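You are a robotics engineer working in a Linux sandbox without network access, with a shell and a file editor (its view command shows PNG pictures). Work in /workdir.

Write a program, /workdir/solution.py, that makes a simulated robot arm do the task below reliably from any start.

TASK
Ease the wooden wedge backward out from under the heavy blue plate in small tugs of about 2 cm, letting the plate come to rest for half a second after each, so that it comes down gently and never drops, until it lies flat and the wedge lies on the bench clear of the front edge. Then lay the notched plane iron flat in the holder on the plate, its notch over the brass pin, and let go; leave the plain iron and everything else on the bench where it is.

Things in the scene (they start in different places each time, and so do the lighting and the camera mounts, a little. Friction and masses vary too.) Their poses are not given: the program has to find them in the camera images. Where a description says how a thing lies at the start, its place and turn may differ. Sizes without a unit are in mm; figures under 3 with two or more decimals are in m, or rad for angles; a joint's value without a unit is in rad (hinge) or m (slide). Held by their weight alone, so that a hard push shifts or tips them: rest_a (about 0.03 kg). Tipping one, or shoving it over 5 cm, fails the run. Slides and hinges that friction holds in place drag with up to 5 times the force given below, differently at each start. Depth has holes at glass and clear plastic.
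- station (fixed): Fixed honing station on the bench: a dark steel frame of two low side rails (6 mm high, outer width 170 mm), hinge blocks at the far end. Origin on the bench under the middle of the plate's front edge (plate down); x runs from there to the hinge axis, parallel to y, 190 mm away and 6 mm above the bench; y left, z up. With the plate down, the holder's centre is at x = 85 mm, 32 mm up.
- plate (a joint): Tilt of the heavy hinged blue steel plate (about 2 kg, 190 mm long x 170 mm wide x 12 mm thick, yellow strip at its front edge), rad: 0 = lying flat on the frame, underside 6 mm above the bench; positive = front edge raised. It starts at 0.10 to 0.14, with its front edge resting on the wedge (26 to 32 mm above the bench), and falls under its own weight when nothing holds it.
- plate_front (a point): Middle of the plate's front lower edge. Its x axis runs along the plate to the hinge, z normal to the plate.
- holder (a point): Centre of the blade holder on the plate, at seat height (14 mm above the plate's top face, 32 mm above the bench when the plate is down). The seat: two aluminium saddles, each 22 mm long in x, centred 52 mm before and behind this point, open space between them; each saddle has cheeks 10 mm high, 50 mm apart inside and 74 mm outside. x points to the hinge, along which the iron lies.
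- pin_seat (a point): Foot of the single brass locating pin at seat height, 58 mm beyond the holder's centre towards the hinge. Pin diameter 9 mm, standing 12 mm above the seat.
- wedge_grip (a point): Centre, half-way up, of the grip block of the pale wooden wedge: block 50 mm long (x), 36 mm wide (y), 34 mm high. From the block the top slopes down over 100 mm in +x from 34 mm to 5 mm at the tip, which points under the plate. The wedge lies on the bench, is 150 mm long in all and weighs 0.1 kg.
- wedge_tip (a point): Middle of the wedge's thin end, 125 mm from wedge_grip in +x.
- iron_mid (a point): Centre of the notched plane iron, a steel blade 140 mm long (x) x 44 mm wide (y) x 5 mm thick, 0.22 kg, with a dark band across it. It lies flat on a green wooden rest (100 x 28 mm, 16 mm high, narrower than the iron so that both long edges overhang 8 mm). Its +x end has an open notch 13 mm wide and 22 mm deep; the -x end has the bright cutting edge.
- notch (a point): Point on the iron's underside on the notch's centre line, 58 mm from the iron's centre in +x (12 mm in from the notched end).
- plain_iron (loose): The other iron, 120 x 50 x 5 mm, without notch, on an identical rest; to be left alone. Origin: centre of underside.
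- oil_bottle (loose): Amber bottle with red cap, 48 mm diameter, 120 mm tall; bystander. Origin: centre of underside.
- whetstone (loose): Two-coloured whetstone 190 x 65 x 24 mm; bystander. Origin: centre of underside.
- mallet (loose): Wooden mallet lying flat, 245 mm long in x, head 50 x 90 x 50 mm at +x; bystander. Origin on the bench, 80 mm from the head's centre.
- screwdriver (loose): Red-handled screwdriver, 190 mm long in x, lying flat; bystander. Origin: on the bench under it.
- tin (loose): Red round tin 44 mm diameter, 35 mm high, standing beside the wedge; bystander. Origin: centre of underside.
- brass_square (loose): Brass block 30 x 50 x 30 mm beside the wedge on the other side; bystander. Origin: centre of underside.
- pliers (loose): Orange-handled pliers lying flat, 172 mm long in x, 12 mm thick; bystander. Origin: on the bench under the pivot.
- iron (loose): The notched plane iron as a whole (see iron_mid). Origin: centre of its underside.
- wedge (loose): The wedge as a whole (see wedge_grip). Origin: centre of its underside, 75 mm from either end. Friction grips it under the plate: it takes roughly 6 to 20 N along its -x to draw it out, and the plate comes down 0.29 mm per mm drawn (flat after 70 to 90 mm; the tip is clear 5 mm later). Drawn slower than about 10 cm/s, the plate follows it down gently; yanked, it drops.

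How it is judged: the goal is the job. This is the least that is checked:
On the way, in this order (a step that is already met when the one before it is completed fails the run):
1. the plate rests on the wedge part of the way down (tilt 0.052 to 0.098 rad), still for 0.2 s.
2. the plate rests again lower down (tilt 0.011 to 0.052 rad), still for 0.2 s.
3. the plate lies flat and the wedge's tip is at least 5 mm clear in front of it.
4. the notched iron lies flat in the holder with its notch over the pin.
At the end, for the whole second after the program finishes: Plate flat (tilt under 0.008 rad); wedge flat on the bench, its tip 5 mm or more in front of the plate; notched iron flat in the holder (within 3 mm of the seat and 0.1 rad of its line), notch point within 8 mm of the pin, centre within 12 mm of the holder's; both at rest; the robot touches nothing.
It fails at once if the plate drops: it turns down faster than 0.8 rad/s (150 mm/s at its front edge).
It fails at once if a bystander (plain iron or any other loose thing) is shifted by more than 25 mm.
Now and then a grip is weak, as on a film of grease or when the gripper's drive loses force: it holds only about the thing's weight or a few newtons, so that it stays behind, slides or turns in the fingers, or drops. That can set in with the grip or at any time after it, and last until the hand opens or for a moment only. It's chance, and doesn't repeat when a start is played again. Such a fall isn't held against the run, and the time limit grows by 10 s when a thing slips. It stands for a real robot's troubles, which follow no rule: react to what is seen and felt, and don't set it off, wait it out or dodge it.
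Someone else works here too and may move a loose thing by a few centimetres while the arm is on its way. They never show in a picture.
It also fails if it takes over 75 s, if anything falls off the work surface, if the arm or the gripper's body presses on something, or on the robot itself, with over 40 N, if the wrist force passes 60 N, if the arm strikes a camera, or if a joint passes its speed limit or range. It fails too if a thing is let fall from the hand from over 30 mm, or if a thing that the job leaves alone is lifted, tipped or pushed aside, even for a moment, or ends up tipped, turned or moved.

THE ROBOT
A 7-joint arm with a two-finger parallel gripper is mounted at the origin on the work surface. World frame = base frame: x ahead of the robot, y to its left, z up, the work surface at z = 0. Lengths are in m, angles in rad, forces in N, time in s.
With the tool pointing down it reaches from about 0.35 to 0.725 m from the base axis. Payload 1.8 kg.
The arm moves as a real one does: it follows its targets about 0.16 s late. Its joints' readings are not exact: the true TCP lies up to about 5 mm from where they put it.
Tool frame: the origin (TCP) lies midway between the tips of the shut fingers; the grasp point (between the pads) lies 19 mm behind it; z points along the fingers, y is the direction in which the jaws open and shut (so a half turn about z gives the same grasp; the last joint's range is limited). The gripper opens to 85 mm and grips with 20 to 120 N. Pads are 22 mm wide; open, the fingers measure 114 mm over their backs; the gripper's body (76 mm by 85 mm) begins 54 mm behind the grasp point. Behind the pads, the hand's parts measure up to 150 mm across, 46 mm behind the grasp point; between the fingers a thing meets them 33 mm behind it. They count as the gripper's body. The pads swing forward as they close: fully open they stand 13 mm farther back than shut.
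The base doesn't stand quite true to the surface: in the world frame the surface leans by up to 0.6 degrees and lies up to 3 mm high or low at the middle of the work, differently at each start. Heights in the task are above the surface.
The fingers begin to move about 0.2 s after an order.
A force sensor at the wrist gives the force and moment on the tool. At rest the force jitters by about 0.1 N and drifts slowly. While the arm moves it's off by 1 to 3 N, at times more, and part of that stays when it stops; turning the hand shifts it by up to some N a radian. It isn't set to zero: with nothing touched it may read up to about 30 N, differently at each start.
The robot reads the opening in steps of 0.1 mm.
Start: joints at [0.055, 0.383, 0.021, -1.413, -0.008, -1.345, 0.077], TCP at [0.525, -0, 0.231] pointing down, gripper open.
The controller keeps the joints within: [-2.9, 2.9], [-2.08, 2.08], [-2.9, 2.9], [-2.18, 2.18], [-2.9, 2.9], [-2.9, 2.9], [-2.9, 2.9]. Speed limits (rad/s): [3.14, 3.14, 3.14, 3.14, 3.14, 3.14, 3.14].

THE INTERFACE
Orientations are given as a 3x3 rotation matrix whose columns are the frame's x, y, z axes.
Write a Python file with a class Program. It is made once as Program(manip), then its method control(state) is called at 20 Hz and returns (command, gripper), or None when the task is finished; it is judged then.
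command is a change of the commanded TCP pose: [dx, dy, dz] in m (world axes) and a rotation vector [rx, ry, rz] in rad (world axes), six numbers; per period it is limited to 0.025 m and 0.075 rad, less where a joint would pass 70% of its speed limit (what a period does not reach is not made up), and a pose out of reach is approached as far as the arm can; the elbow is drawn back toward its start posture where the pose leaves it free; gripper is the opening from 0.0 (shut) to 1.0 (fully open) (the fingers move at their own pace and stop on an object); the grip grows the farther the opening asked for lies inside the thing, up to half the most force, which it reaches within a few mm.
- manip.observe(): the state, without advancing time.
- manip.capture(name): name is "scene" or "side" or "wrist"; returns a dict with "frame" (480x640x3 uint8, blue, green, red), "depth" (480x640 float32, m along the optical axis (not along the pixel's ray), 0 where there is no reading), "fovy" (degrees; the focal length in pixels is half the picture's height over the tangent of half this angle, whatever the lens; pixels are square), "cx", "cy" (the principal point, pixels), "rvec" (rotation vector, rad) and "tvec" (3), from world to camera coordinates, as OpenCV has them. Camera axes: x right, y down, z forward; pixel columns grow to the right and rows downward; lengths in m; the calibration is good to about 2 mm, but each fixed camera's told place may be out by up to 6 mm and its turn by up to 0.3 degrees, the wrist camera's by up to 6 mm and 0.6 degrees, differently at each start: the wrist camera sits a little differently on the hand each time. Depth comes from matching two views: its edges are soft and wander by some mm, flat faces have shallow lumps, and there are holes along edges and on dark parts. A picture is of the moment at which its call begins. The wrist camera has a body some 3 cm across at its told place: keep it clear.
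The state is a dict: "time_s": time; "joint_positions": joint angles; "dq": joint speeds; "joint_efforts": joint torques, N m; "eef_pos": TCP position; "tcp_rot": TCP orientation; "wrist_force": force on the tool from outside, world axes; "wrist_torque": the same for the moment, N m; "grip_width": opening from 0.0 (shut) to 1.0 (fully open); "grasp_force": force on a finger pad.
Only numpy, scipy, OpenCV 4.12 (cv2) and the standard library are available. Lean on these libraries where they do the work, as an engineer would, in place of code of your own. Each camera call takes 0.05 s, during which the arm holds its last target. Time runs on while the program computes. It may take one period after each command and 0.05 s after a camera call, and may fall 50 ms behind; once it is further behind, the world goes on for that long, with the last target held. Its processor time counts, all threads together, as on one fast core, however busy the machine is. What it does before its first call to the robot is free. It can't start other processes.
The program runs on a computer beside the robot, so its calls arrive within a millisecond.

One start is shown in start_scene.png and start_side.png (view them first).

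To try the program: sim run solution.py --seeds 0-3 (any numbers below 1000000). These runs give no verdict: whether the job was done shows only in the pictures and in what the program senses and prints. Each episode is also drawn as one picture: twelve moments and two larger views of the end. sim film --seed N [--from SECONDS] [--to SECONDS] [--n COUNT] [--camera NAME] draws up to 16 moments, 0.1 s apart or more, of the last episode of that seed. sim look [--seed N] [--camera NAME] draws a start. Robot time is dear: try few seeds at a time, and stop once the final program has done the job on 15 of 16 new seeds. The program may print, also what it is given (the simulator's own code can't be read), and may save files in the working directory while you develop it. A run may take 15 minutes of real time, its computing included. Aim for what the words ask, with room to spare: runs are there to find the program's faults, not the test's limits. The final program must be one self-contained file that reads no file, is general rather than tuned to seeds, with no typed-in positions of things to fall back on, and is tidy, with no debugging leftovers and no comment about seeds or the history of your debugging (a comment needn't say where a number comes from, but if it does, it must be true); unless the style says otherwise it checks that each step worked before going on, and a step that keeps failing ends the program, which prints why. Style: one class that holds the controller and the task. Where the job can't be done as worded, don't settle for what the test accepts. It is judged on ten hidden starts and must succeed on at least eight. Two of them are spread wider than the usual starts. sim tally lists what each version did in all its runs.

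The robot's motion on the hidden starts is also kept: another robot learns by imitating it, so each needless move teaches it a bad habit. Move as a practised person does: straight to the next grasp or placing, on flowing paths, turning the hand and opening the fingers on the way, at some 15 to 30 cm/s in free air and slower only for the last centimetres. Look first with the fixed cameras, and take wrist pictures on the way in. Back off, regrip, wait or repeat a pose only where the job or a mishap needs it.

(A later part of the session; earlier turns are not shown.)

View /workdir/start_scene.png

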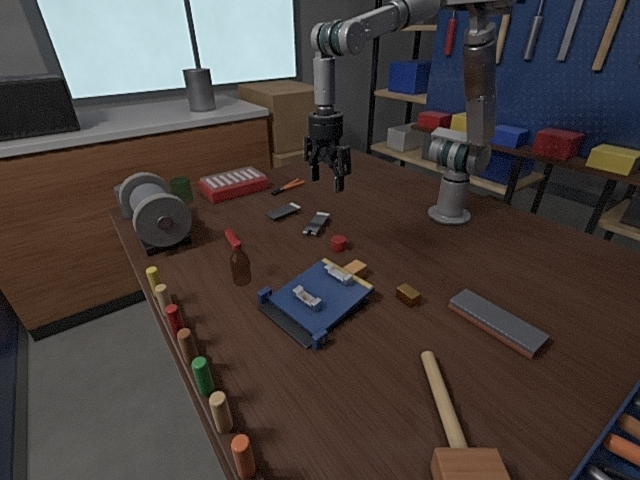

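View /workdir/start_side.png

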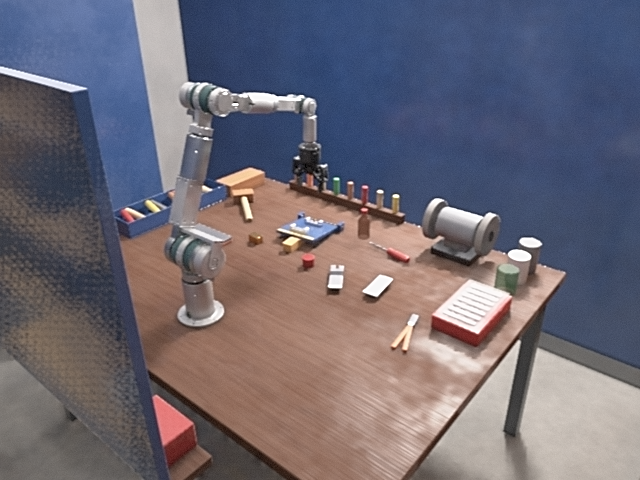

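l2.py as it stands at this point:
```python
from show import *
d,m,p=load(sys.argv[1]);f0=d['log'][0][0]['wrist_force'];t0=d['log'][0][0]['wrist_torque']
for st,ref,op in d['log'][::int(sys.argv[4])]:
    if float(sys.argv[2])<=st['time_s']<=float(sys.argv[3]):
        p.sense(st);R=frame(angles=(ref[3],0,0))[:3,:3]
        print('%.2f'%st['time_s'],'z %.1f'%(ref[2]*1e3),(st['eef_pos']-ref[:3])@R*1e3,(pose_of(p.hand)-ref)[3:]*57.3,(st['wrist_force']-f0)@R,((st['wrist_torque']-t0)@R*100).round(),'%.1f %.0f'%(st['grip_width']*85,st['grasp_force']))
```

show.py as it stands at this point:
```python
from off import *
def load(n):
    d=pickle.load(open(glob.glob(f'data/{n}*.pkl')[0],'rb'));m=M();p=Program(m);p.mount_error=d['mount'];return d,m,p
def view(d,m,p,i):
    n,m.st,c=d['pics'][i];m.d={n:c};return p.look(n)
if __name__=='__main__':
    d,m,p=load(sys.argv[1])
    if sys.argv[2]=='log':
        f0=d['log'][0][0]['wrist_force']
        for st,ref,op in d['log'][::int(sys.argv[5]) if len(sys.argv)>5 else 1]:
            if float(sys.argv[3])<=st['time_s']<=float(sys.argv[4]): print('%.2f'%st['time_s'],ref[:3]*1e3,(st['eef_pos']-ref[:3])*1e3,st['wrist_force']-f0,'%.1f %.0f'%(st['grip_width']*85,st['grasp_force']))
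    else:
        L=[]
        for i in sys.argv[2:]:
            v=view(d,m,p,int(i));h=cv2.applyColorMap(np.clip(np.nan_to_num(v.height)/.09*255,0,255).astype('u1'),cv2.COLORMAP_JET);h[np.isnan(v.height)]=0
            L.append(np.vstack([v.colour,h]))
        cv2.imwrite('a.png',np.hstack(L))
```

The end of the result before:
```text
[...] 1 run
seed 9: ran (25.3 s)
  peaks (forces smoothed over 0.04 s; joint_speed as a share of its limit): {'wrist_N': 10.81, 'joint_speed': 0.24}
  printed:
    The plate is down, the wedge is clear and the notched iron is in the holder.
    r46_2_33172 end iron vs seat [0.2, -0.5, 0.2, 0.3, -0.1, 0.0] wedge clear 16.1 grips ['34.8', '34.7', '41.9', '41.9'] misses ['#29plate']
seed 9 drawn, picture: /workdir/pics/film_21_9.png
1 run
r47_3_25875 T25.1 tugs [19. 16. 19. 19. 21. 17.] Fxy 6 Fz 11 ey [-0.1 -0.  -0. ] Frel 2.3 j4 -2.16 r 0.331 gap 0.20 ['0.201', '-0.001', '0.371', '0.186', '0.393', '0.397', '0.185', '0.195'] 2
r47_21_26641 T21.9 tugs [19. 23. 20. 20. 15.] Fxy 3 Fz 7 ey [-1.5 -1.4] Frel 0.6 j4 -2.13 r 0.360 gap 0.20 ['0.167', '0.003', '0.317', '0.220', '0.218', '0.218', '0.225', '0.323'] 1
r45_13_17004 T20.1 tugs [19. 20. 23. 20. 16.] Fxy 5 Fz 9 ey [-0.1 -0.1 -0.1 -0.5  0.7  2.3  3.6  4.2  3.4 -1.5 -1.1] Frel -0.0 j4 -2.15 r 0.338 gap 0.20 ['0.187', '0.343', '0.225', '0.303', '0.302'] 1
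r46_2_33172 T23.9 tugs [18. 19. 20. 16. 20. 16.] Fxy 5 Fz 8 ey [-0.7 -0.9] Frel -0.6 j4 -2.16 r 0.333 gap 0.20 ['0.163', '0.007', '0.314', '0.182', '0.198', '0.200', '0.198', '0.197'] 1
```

```bash
cd /workdir; for n in r47_3_25875 r47_21_26641 r46_2_33172 r45_13_17004; do echo == $n; grep -v -e 'plate True' -e tall data/$n.txt | tail -n +6 | cut -c1-170; done; python3 l2.py r47_21_26641 17 19.4 2;python3 l2.py r45_13_17004 16.8 18.4 1; python3 show.py r46_2_33172 20 21 22 23
```

View /workdir/pics/film_21_9.png

```text
== r47_3_25875
2.30 #6 grip True 34.7 64
3.45 #7 wedge True [425.3, 8.3, 32.0, 8.0, 0.2, 0.0] inhand [-2.6, 0.0, 25.2, -0.2, -5.0, 0.2]
4.85 #8 wedge True [425.3, 7.9, 32.0, 8.0, 0.1, 0.0] inhand [20.8, -0.5, 27.4, -0.4, -5.3, 0.0]
4.85 #8 release [402.1, 5.0, 6.6, 8.4, 5.4, 0.0]
5.20 #9 wedge True [425.4, 7.9, 32.0, 8.1, 0.1, 0.0] inhand [21.1, -0.5, 27.4, -0.3, -5.3, 0.0]
5.95 #9 grip True 34.7 63
7.10 #10 wedge True [409.5, 4.9, 32.0, 7.8, 0.2, 0.0] inhand [-1.7, -0.0, 25.2, -0.1, -5.1, 0.1]
8.45 #11 wedge True [390.9, 1.6, 32.1, 7.9, 0.1, 0.0] inhand [-1.6, -0.0, 25.3, -0.2, -5.0, 0.1]
9.85 #12 wedge True [372.3, -1.6, 32.1, 8.0, 0.1, 0.0] inhand [-1.6, -0.0, 25.3, -0.2, -5.0, 0.1]
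11.25 #13 wedge True [351.5, -5.7, 32.1, 8.0, 0.1, -0.0] inhand [-1.7, -0.0, 25.2, -0.2, -5.1, 0.1]
12.65 #14 wedge True [334.5, -8.9, 32.2, 8.0, 0.1, -0.0] inhand [-1.7, -0.0, 25.3, -0.1, -5.3, 0.0]
12.70 #15 scenetilt -0.001
12.75 #16 blades [[381.0, -458.8, 11.0, -8.6, 0.0, 0.6], [432.3, -205.6, 13.9, -28.9, 0.2, 0.6]]
12.75 #16 release [333.9, -9.0, 6.9, 8.1, 5.4, -0.0]
15.10 #17 iron True [390.2, -448.0, 15.2, -8.9, 0.2, 0.2] inhand [30.6, -80.9, -69.5, -4.3, -1.0, -0.0] seat [-242.8, -467.6, -19.0, -17.4, 0.1, 0.2]
15.50 #18 iron True [391.2, -447.4, 14.8, -9.3, 0.2, 0.2] inhand [18.3, -3.4, -71.0, -1.5, -0.1, -0.1] seat [-241.7, -467.1, -19.5, -17.8, 0.1, 0.2]
15.90 #19 iron True [391.1, -446.6, 14.8, -9.3, 0.1, 0.3] inhand [0.5, -0.4, -34.7, -0.4, 0.1, 0.1] seat [-241.6, -466.3, -19.5, -17.7, 0.1, 0.3]
16.35 #20 iron True [391.3, -446.4, 14.8, -9.3, 0.1, 0.3] inhand [3.0, 0.2, 5.0, -0.0, -0.1, -0.0] seat [-241.4, -466.1, -19.4, -17.8, 0.0, 0.3]
16.90 #20 grip True 41.9 62
17.50 #20 HALT [387.5, -442.6, 55.7, -9.3, 0.2, 0.3]
17.50 #20 release [387.5, -442.6, 55.7, -9.3, 0.2, 0.3]
18.35 #21 plate False [477.6, 37.6, 15.3, 8.4, 0.1, 0.0]
18.35 #21 iron True [391.5, -445.5, 14.8, -9.3, 0.2, 0.2] inhand [2.5, -4.0, -81.7, -0.1, 0.0, 0.2] seat [-241.0, -465.3, -19.4, -17.7, 0.1, 0.2]
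18.45 #22 iron True [391.6, -445.5, 14.8, -9.4, 0.2, 0.2] inhand [2.9, -1.9, -84.2, 0.0, 0.1, 0.2] seat [-240.9, -465.3, -19.4, -17.8, 0.1, 0.2]
18.60 #23 iron True [391.8, -445.5, 14.8, -9.4, 0.2, 0.3] inhand [3.0, -0.6, -84.3, 0.1, 0.2, 0.2] seat [-240.8, -465.3, -19.4, -17.8, 0.1, 0.2]
19.00 #24 iron True [391.9, -445.1, 14.9, -9.4, 0.1, 0.3] inhand [2.0, 0.0, -35.9, -0.1, 0.1, 0.1] seat [-240.6, -464.9, -19.4, -17.9, 0.1, 0.3]
19.45 #25 iron True [391.9, -444.8, 14.9, -9.4, 0.1, 0.3] inhand [3.0, 0.5, 4.9, -0.1, -0.1, 0.0] seat [-240.5, -464.6, -19.4, -17.9, 0.0, 0.3]
20.00 #25 grip True 41.9 61
22.45 #26 iron True [544.2, 7.0, 81.3, 6.3, -0.2, 0.1] inhand [2.8, 0.2, 15.3, -0.2, -0.0, -0.0] seat [-23.6, -40.5, 47.0, -2.1, -0.3, 0.0]
22.90 #27 iron True [560.8, 48.5, 65.3, 8.2, 0.1, 0.0] inhand [2.8, 0.2, 15.2, -0.2, 0.0, -0.0] seat [0.8, -1.8, 30.7, -0.5, -0.0, -0.0]
24.10 #27 HALT [556.9, 49.5, 19.4, 8.9, 0.1, 0.1]
24.10 #27 release [556.9, 49.5, 19.4, 8.9, 0.1, 0.1]
25.05 #28 iron True [559.5, 49.3, 34.7, 9.0, 0.0, 0.1] inhand [1.0, -0.4, -54.4, 0.2, -0.2, 0.1] seat [-0.5, -0.4, 0.2, 0.5, -0.1, 0.0]
== r47_21_26641
2.85 #6 grip True 34.7 64
4.00 #7 wedge True [416.6, 192.0, 29.6, 25.6, -0.1, 0.1] inhand [1.0, 0.0, 25.8, 0.1, 0.1, 0.0]
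5.40 #8 wedge True [396.0, 182.1, 29.5, 25.5, -0.1, 0.1] inhand [1.0, 0.0, 25.8, 0.0, -0.0, -0.0]
6.80 #9 wedge True [378.1, 173.5, 29.4, 25.5, -0.1, 0.1] inhand [1.0, -0.0, 25.7, 0.0, -0.0, -0.0]
8.20 #10 wedge True [360.2, 165.3, 29.3, 25.5, -0.1, 0.1] inhand [1.1, 0.0, 25.8, 0.0, 0.0, -0.1]
9.55 #11 wedge True [346.3, 158.5, 29.2, 25.6, -0.1, 0.1] inhand [1.0, -0.0, 25.8, 0.0, 0.0, -0.0]
9.60 #12 scenetilt 0.003
9.65 #13 blades [[393.6, -257.6, 16.8, -51.0, -0.4, 0.5], [487.4, -397.1, 17.7, 13.9, -0.6, -0.1]]
9.65 #13 release [345.4, 158.1, 3.4, 25.5, -0.2, 0.1]
11.80 #14 iron True [396.1, -245.8, 14.8, -50.8, 0.1, 0.4] inhand [68.5, -82.2, -69.6, -20.8, 0.0, 0.0] seat [-354.8, -387.1, -16.1, -76.4, 0.0, 0.3]
12.20 #15 iron True [396.6, -245.5, 15.0, -50.8, 0.1, 0.5] inhand [16.2, -1.1, -70.0, -3.6, 0.5, 0.2] seat [-354.2, -387.1, -15.9, -76.3, 0.0, 0.3]
12.60 #16 iron True [396.7, -245.5, 15.0, -50.7, 0.1, 0.6] inhand [1.8, -1.0, -35.0, 0.0, 0.2, -0.0] seat [-354.1, -387.1, -15.9, -76.3, 0.0, 0.4]
13.05 #17 iron True [396.5, -245.4, 15.0, -50.7, 0.1, 0.6] inhand [3.2, -1.0, 4.9, -0.1, -0.1, 0.1] seat [-354.3, -387.0, -15.9, -76.3, -0.0, 0.4]
13.60 #17 grip True 41.9 61
15.40 #17 HALT [477.2, 28.5, 66.0, -9.1, -0.2, 0.3]
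15.40 #17 release [477.2, 28.5, 66.0, -9.1, -0.2, 0.3]
16.50 #18 iron True [465.4, -0.9, 0.5, -15.8, -0.1, 0.4] inhand [-9.3, -16.8, -100.8, -5.1, -0.2, 0.7] seat [-187.7, -190.6, -31.2, -41.3, -0.2, -0.2]
16.60 #19 iron True [465.4, -1.0, 0.5, -15.7, -0.1, 0.4] inhand [-8.5, -9.6, -100.6, -3.9, -0.1, 0.8] seat [-187.7, -190.7, -31.2, -41.3, -0.2, -0.1]
16.80 #20 iron True [465.3, -1.0, 0.4, -15.7, -0.1, 0.5] inhand [-7.9, -19.2, -95.3, -3.7, 0.2, -0.1] seat [-187.8, -190.7, -31.2, -41.2, -0.2, -0.1]
17.20 #21 iron True [465.5, -1.2, 0.5, -15.7, -0.1, 0.4] inhand [2.4, -1.6, -45.1, -0.3, 0.1, -0.1] seat [-187.7, -190.9, -31.2, -41.3, -0.2, -0.2]
17.65 #22 iron True [465.2, -1.2, 0.5, -15.8, -0.1, 0.4] inhand [2.6, 0.3, -4.9, 0.0, 0.0, 0.0] seat [-188.0, -190.8, -31.2, -41.3, -0.2, -0.2]
18.20 #22 grip True 40.8 60
19.40 #23 iron True [515.6, 145.9, 69.8, 8.0, -0.2, 0.5] inhand [2.9, 0.2, 5.0, -0.0, -0.0, -0.0] seat [-77.9, -85.7, 37.0, -17.6, -0.1, 0.2]
19.85 #24 iron True [545.4, 249.9, 61.0, 24.1, -0.5, 0.6] inhand [3.2, 0.3, 5.0, -0.1, -0.0, -0.0] seat [-4.2, -5.6, 27.8, -1.5, -0.3, 0.5]
21.05 #24 release [544.5, 254.9, 28.2, 25.6, -0.2, 0.1]
21.95 #25 iron True [546.4, 256.3, 33.3, 25.7, -0.2, 0.1] inhand [-0.8, 0.6, -54.8, 0.2, -0.2, 0.1] seat [-0.7, 0.1, 0.1, 0.1, -0.1, 0.0]
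== r46_2_33172
2.40 #6 grip True 34.8 64
3.55 #7 wedge True [408.6, 16.1, 32.0, 32.3, 0.4, -0.0] inhand [-2.1, 0.0, 25.7, -0.0, -6.4, 0.1]
4.95 #8 wedge True [392.6, 6.3, 32.2, 32.2, 0.4, -0.0] inhand [-2.1, 0.0, 25.7, -0.0, -6.3, 0.0]
6.35 #9 wedge True [375.6, -3.9, 32.4, 32.2, 0.4, -0.0] inhand [-2.1, 0.0, 25.7, -0.0, -6.4, 0.0]
7.75 #10 wedge True [374.7, -4.0, 32.6, 31.9, 0.4, -0.0] inhand [19.6, 0.5, 28.2, -0.2, -6.4, 0.0]
7.75 #10 release [355.7, -16.5, 6.9, 32.1, 6.8, -0.0]
8.10 #11 wedge True [374.9, -3.9, 32.6, 31.9, 0.4, -0.0] inhand [20.4, 1.2, 28.2, -0.1, -6.5, 0.1]
8.85 #11 grip True 34.7 63
9.95 #12 wedge True [361.3, -12.2, 32.6, 32.4, 0.4, -0.0] inhand [-2.6, 0.0, 25.0, -0.1, -6.4, 0.1]
11.35 #13 wedge True [345.0, -24.5, 32.9, 32.5, 0.4, -0.0] inhand [-2.7, 0.0, 25.0, -0.1, -6.4, 0.1]
12.75 #14 wedge True [332.6, -34.0, 33.1, 31.5, 0.4, -0.0] inhand [-2.7, 0.0, 25.0, -0.1, -6.4, 0.2]
12.80 #15 scenetilt 0.007
12.85 #16 blades [[384.8, -262.0, 19.6, -41.9, 0.2, -0.2], [390.1, -404.9, 19.6, 18.6, 0.3, 0.1]]
12.85 #16 release [332.4, -34.2, 7.9, 31.7, 6.9, -0.1]
14.85 #17 iron True [390.3, -260.5, 20.3, -40.0, -0.0, -0.6] inhand [48.1, -60.4, -62.7, -21.5, -2.1, 0.4] seat [-300.0, -199.7, -14.8, -72.3, -0.1, -0.3]
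15.25 #18 iron True [390.5, -260.2, 19.9, -40.1, 0.0, -0.7] inhand [18.6, -3.0, -64.8, -3.4, -0.5, -0.3] seat [-299.5, -199.6, -15.2, -72.4, -0.0, -0.4]
15.65 #19 iron True [390.5, -259.4, 19.8, -39.9, 0.0, -0.8] inhand [1.1, 0.8, -34.8, 0.2, 0.1, -0.2] seat [-299.1, -198.9, -15.3, -72.3, -0.1, -0.4]
16.10 #20 iron True [390.4, -259.0, 19.8, -39.9, -0.0, -0.7] inhand [2.5, 0.6, 4.8, 0.1, -0.1, -0.0] seat [-299.0, -198.5, -15.3, -72.2, -0.1, -0.4]
16.65 #20 grip True 41.9 61
18.40 #21 iron True [506.7, 8.9, 82.3, 18.5, 0.0, 0.1] inhand [3.6, 0.2, 17.1, 0.1, -0.2, -0.0] seat [-58.7, -35.7, 48.6, -13.9, -0.3, 0.2]
18.85 #22 iron True [529.8, 67.1, 39.5, 30.7, -4.5, -4.2] inhand [0.1, 4.3, -10.5, -0.9, -5.0, -4.1] seat [-5.3, 1.5, 6.4, -1.7, -4.8, -4.2]
18.85 #22 HALT [532.0, 63.4, 50.0, 31.5, 0.5, -0.1]
18.85 #22 release [532.0, 63.4, 50.0, 31.5, 0.5, -0.1]
19.85 #23 iron True [529.2, 67.6, 33.3, 31.8, 0.3, -0.0] inhand [-0.3, 2.1, -59.3, 0.8, 0.0, -0.0] seat [-5.7, 2.4, 0.1, -0.4, -0.1, -0.0]
19.95 #24 iron True [529.4, 67.8, 33.3, 31.9, 0.3, -0.0] inhand [1.7, 0.8, -64.2, 1.2, -0.0, -0.1] seat [-5.5, 2.4, 0.1, -0.4, -0.1, -0.0]
20.05 #25 iron True [529.5, 67.8, 33.3, 31.9, 0.3, -0.1] inhand [1.6, 0.4, -64.9, 1.2, 0.1, -0.2] seat [-5.4, 2.4, 0.2, -0.3, -0.1, -0.1]
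20.45 #26 iron True [529.3, 67.8, 33.3, 31.8, 0.3, -0.0] inhand [2.8, 0.3, -34.1, 0.0, 0.0, 0.0] seat [-5.5, 2.5, 0.2, -0.4, -0.1, -0.0]
20.90 #27 iron True [528.7, 67.7, 33.3, 31.9, 0.2, -0.0] inhand [2.5, 0.4, 5.0, -0.0, -0.1, 0.0] seat [-6.1, 2.7, 0.2, -0.4, -0.1, -0.0]
21.45 #27 grip True 41.9 61
21.50 #28 iron True [529.4, 67.7, 33.3, 31.9, 0.2, -0.0] inhand [2.8, 0.1, 15.1, 0.0, 0.2, 0.1] seat [-6.8, 2.3, 0.1, -0.5, -0.1, -0.1]
21.80 #29 plate False [464.5, 23.9, 14.6, 32.4, 0.4, 0.0]
21.80 #29 iron True [525.3, 65.6, 41.0, 31.8, 1.1, 0.3] inhand [2.7, 0.2, 15.1, -0.0, 0.0, 0.0] seat [-11.5, 2.6, 7.8, -0.5, 0.8, 0.3]
23.00 #29 release [534.5, 67.8, 18.0, 32.4, 0.3, -0.0]
23.95 #30 iron True [535.9, 68.3, 33.2, 32.6, 0.3, 0.0] inhand [1.7, 0.2, -55.0, 0.3, -0.1, 0.0] seat [0.2, -0.5, 0.2, 0.3, -0.1, 0.0]
== r45_13_17004
2.55 #6 grip True 34.7 63
3.70 #7 wedge True [402.3, 100.6, 32.2, 31.8, 0.6, -0.3] inhand [-1.8, -0.0, 25.5, -0.2, -5.0, 0.1]
5.10 #8 wedge True [385.6, 89.9, 32.4, 31.8, 0.6, -0.3] inhand [-1.9, 0.0, 25.4, -0.2, -5.0, 0.1]
6.50 #9 wedge True [366.2, 78.0, 32.6, 32.3, 0.6, -0.3] inhand [-1.9, -0.0, 25.4, -0.1, -5.2, -0.0]
7.90 #10 wedge True [349.5, 66.6, 32.8, 32.3, 0.6, -0.3] inhand [-1.9, -0.0, 25.3, -0.1, -5.1, 0.0]
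9.25 #11 wedge True [336.0, 58.1, 32.9, 32.2, 0.6, -0.3] inhand [-2.0, 0.0, 25.4, -0.2, -5.1, -0.0]
9.35 #13 blades [[404.7, -410.2, 25.0, 32.5, 0.2, -0.2], [389.8, -258.9, 24.2, -25.7, -0.1, -0.3]]
9.35 #13 release [335.6, 57.7, 7.5, 32.4, 5.7, -0.3]
11.80 #14 iron True [405.7, -402.8, 19.4, 31.6, 0.5, 0.1] inhand [-25.1, -76.3, -67.8, -1.1, -0.9, 0.5] seat [-415.5, -430.1, -19.6, -0.8, -0.0, 0.4]
12.20 #15 iron True [406.7, -402.2, 18.8, 31.5, 0.4, 0.0] inhand [6.2, -10.2, -65.0, -0.9, -0.3, 0.3] seat [-414.4, -430.1, -20.2, -0.9, -0.2, 0.3]
12.60 #16 iron True [406.6, -401.7, 18.8, 31.5, 0.4, 0.0] inhand [3.0, 2.2, -34.0, -0.1, 0.0, 0.2] seat [-414.1, -429.6, -20.2, -0.9, -0.2, 0.3]
13.05 #17 iron True [406.5, -401.4, 18.7, 31.6, 0.3, -0.0] inhand [3.3, 0.3, 4.9, 0.0, -0.1, -0.1] seat [-414.1, -429.3, -20.2, -0.9, -0.2, 0.2]
13.60 #17 grip True 41.9 62
16.40 #18 iron False [510.7, 139.5, 81.7, 32.2, 0.3, -0.1] inhand [-2.7, -6.2, 15.9, -0.1, -0.2, 0.0] seat [-37.0, -34.8, 47.7, -0.4, -0.3, 0.1]
16.85 #19 iron True [522.8, 185.1, 66.8, 32.4, 0.7, -0.2] inhand [3.1, -0.1, 15.8, -0.0, -0.0, 0.0] seat [0.3, -3.3, 33.0, 0.4, 0.1, 0.0]
17.65 #19 HALT [518.2, 185.9, 28.8, 32.1, 0.5, -0.3]
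17.70 #20 iron True [520.9, 187.7, 44.7, 31.9, -0.5, -0.2] inhand [3.1, 0.0, 16.1, -0.2, -1.0, 0.1] seat [0.5, 4.5, 10.9, -0.1, -1.1, 0.0]
18.00 #21 iron True [519.7, 186.2, 45.4, 32.3, 0.0, -0.3] inhand [3.1, -0.2, 15.9, 0.0, -1.1, -0.0] seat [-1.3, 4.1, 11.6, 0.2, -0.6, -0.1]
19.20 #21 release [520.7, 181.6, 18.2, 32.0, 1.6, -0.3]
20.15 #22 iron True [523.8, 182.8, 33.9, 32.0, 0.5, -0.2] inhand [2.0, -1.0, -55.0, -0.1, 0.0, -0.1] seat [0.0, -0.1, 0.2, -0.3, -0.1, 0.0]
17.05 z 40.3 [ 2.1  4.7 19.4] [1. 0. 0.] [-0.2  0.7  0.2] [2. 4. 2.] 58.9 0
17.15 z 31.5 [ 0.7  1.8 17.9] [ 0.4 -0.   0. ] [-0.   0.6 -1. ] [1. 2. 2.] 58.9 0
17.30 z 19.1 [ 0.3  0.7 18.6] [ 0.1 -0.1  0.1] [ 0.4 -0.3 -1.1] [1. 1. 2.] 58.9 0
17.40 z 9.0 [ 0.6  0.7 20.3] [ 0.  -0.1  0.1] [ 0.4 -0.3 -0.9] [0. 0. 2.] 58.9 0
17.50 z 0.9 [ 0.2  0.4 18.3] [ 0.  -0.1  0.1] [-0.  -0.3 -0.7] [0. 1. 2.] 58.9 0
17.60 z -4.8 [ 0.  -0.3 14.3] [-0. -0.  0.] [-0.3  0.4 -0.3] [0. 0. 1.] 58.9 0
17.75 z -5.8 [ 0.  -0.7  4.9] [-0.1  0.  -0. ] [ 0.6 -0.3 -0.4] [1. 2. 2.] 58.9 0
17.85 z -5.8 [ 0.4 -0.8  1.9] [-0.  -0.  -0.1] [-0.4  0.4 -0.1] [0. 1. 2.] 58.9 0
17.95 z -5.8 [ 0.4 -0.5  0.9] [-0. -0. -0.] [-0.1 -0.1 -0.2] [0. 1. 2.] 58.9 0
18.05 z -5.8 [ 0.3 -0.4  0.6] [-0. -0. -0.] [ 0.  -0.2 -0.2] [1. 1. 3.] 53.2 0
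18.15 z -5.8 [ 0.5 -0.3  1. ] [ 0.  -0.1 -0. ] [ 0.5 -0.6  5. ] [15.  1.  3.] 40.8 60
18.25 z -3.1 [ 0.4 -0.3 -1.7] [-0.  -0.1 -0.1] [ 0.3 -0.7  6.6] [ 5. -2.  2.] 40.8 60
18.35 z 9.9 [  0.4  -0.3 -14.7] [ 0.  -0.1 -0.1] [ 0.1 -0.1  8.3] [11.  1.  2.] 40.8 60
18.45 z 31.1 [ -2.1  -0.5 -34.1] [-0.4  0.3  0.1] [-0.4  1.3 -3.5] [8. 3. 3.] 40.7 61
18.55 z 51.4 [ -5.8  -4.5 -41.9] [-0.7  0.9 -0.1] [ 0.9  1.  -3.6] [ 0. -1.  1.] 40.7 61
18.65 z 62.4 [ -4.2 -10.5 -33.8] [-1.7  0.5 -0. ] [-0.4  0.4 -1.9] [-2. -1.  3.] 40.7 61
18.75 z 64.0 [ -4.6 -21.6 -17.9] [-3.4  0.3 -0. ] [-0.6 -0.  -2.2] [-2. -0.  2.] 40.7 61
18.85 z 64.0 [ -8.5 -35.5  -7.8] [-5.4  0.4 -0.2] [-0.6 -1.9 -1.5] [-10.  -1.   2.] 40.7 61
18.95 z 64.0 [-14.  -44.7  -3.1] [-7.2  0.5 -0.1] [ 0.3  0.2 -2. ] [-4.  4.  2.] 40.7 61
19.05 z 64.0 [-18.4 -51.9   0.4] [-8.5  0.1 -0. ] [ 0.1 -0.3 -1.9] [-7. -2.  2.] 40.7 61
19.15 z 64.0 [-25.4 -54.8   0.8] [-9.4  0.1  0.1] [ 1.1  0.1 -3.4] [-3.  3.  0.] 40.7 61
19.25 z 64.0 [-31.2 -54.1   0.8] [-9.8  0.1  0.1] [ 0.1 -1.6 -1.1] [-2.  2.  1.] 40.7 61
19.35 z 64.0 [-39.3 -54.5   0.8] [-10.5   0.1   0.1] [-1.2 -1.3 -2. ] [ 1. -0.  1.] 40.7 61
16.80 z 36.8 [-3.4 -3.4 19.1] [-0.2 -0.   0. ] [ 0.8 -0.1 -1.1] [-6. 10.  0.] 41.9 61
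16.85 z 36.7 [-1.6 -2.4 14.3] [-0.1 -0.   0. ] [ 0.6 -0.3 -2.6] [-6. 10. -0.] 41.9 61
16.95 z 36.8 [ 2.2 -1.4  6.3] [ 0.1 -0.2 -0. ] [ 1.9 -0.3 -2. ] [-7.  2.  0.] 41.9 61
17.00 z 36.9 [ 2.9 -1.2  3.8] [ 0.3 -0.1  0. ] [ 0.7 -0.6 -2.1] [-6. 10.  1.] 41.9 61
17.05 z 37.0 [ 3.3 -1.1  2.2] [0.5 0.  0. ] [ 1.1 -0.7 -2. ] [-9.  8.  1.] 41.9 61
17.10 z 36.9 [ 3.2 -0.8  1.5] [0.5 0.  0. ] [ 0.9 -0.3 -1.4] [-9.  9.  1.] 41.9 61
17.15 z 36.7 [ 2.6 -0.3  1. ] [ 0.4  0.  -0. ] [ 1.2 -0.4 -1.9] [-7.  8.  0.] 41.9 61
17.20 z 36.0 [1.7 0.3 0.9] [0.3 0.1 0. ] [ 0.9 -0.3 -1.9] [-6. 10.  0.] 41.9 61
17.25 z 34.9 [0.9 0.6 1.4] [0.2 0.1 0.1] [ 0.6 -0.5 -1.8] [-6.  9. -1.] 41.9 61
17.30 z 33.4 [0.3 0.5 2.6] [0.2 0.1 0. ] [ 0.6 -0.6 -2.1] [-6.  8. -0.] 41.9 61
17.35 z 31.5 [0.2 0.1 4.2] [ 0.1  0.1 -0. ] [ 1.  -0.5 -2.1] [-8.  9. -0.] 41.9 61
17.40 z 29.3 [0.2 0.  6.1] [ 0.1  0.  -0. ] [ 1.1 -0.4 -2. ] [-8. 10. -0.] 41.9 61
17.45 z 27.0 [ 0.4 -0.   8.1] [ 0. -0. -0.] [ 0.5 -0.6 -1.5] [-7.  9.  0.] 41.9 61
17.50 z 24.7 [ 0.7 -0.1  9.3] [ 0.  -0.1 -0. ] [ 0.1 -1.2 -1.7] [-7.  8.  1.] 41.9 61
17.55 z 22.5 [ 0.6 -0.1  9.7] [ 0.  -0.1 -0. ] [ 0.3 -0.6 -1.7] [-7.  9.  1.] 41.9 61
17.60 z 20.6 [ 0.5 -0.1  9.4] [ 0.  -0.1 -0. ] [-0.  -0.5 -1.2] [-8.  8.  0.] 41.9 61
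17.65 z 21.9 [ 0.4 -0.1  6.9] [ 0.  -0.1 -0. ] [0.5 0.4 7.8] [15.  5.  1.] 41.9 62
17.70 z 27.5 [ 0.5 -0.1  1.1] [ 0.  -0.1 -0.1] [-2.6  1.8 17.2] [40. 58.  0.] 41.9 63
17.80 z 32.0 [ 1.5 -0.5 -3.6] [ 0.2 -0.4 -0.2] [-2.1  1.3 18.1] [39. 50.  0.] 41.9 63
17.85 z 35.4 [ 1.6  0.7 -7. ] [ 0.2 -0.7 -0.2] [-1.6  1.  17.2] [33. 40. -1.] 41.9 63
17.90 z 36.7 [ 1.8  2.3 -8.2] [ 0.1 -1.  -0.1] [ 0.2  0.4 10.6] [13.  1.  1.] 41.9 62
17.95 z 36.8 [ 1.3  3.6 -7.9] [ 0.1 -1.  -0.1] [ 2.2 -1.3  1.8] [-10. -28.  -1.] 41.9 62
18.00 z 36.8 [-1.2  4.2 -7.3] [-0.  -0.5  0.1] [ 0.1 -0.4 -0.2] [-10.  -4.  -0.] 41.9 61
18.10 z 36.8 [-2.4  3.4 -4.7] [0.  0.1 0.1] [ 0.6 -0.1 -1.7] [-4. 10.  0.] 41.9 61
18.15 z 36.9 [-2.1  1.7 -3.6] [ 0.2  0.1 -0.1] [ 0.8 -1.  -1.9] [-12.   6.   0.] 41.9 61
18.20 z 36.9 [-1.7  0.9 -2.8] [ 0.2  0.1 -0.1] [ 0.5 -1.  -1.8] [-8.  6.  2.] 41.9 61
18.25 z 36.7 [-1.6  0.3 -2.1] [ 0.1  0.2 -0. ] [ 0.6 -0.6 -2.2] [-7.  7.  0.] 41.9 61
18.30 z 36.0 [-1.5 -0.6 -0.9] [ 0.1  0.2 -0.1] [ 0.8 -0.9 -1.7] [-9.  8.  0.] 41.9 61
18.35 z 34.9 [-1.3 -1.   0.5] [ 0.   0.1 -0.1] [ 0.6 -0.4 -1.9] [-9.  6. -1.] 41.9 61
18.40 z 33.4 [-1.1 -1.4  2.2] [-0.   0.1 -0.1] [ 0.9 -0.8 -2. ] [-8.  7.  1.] 41.9 61
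```

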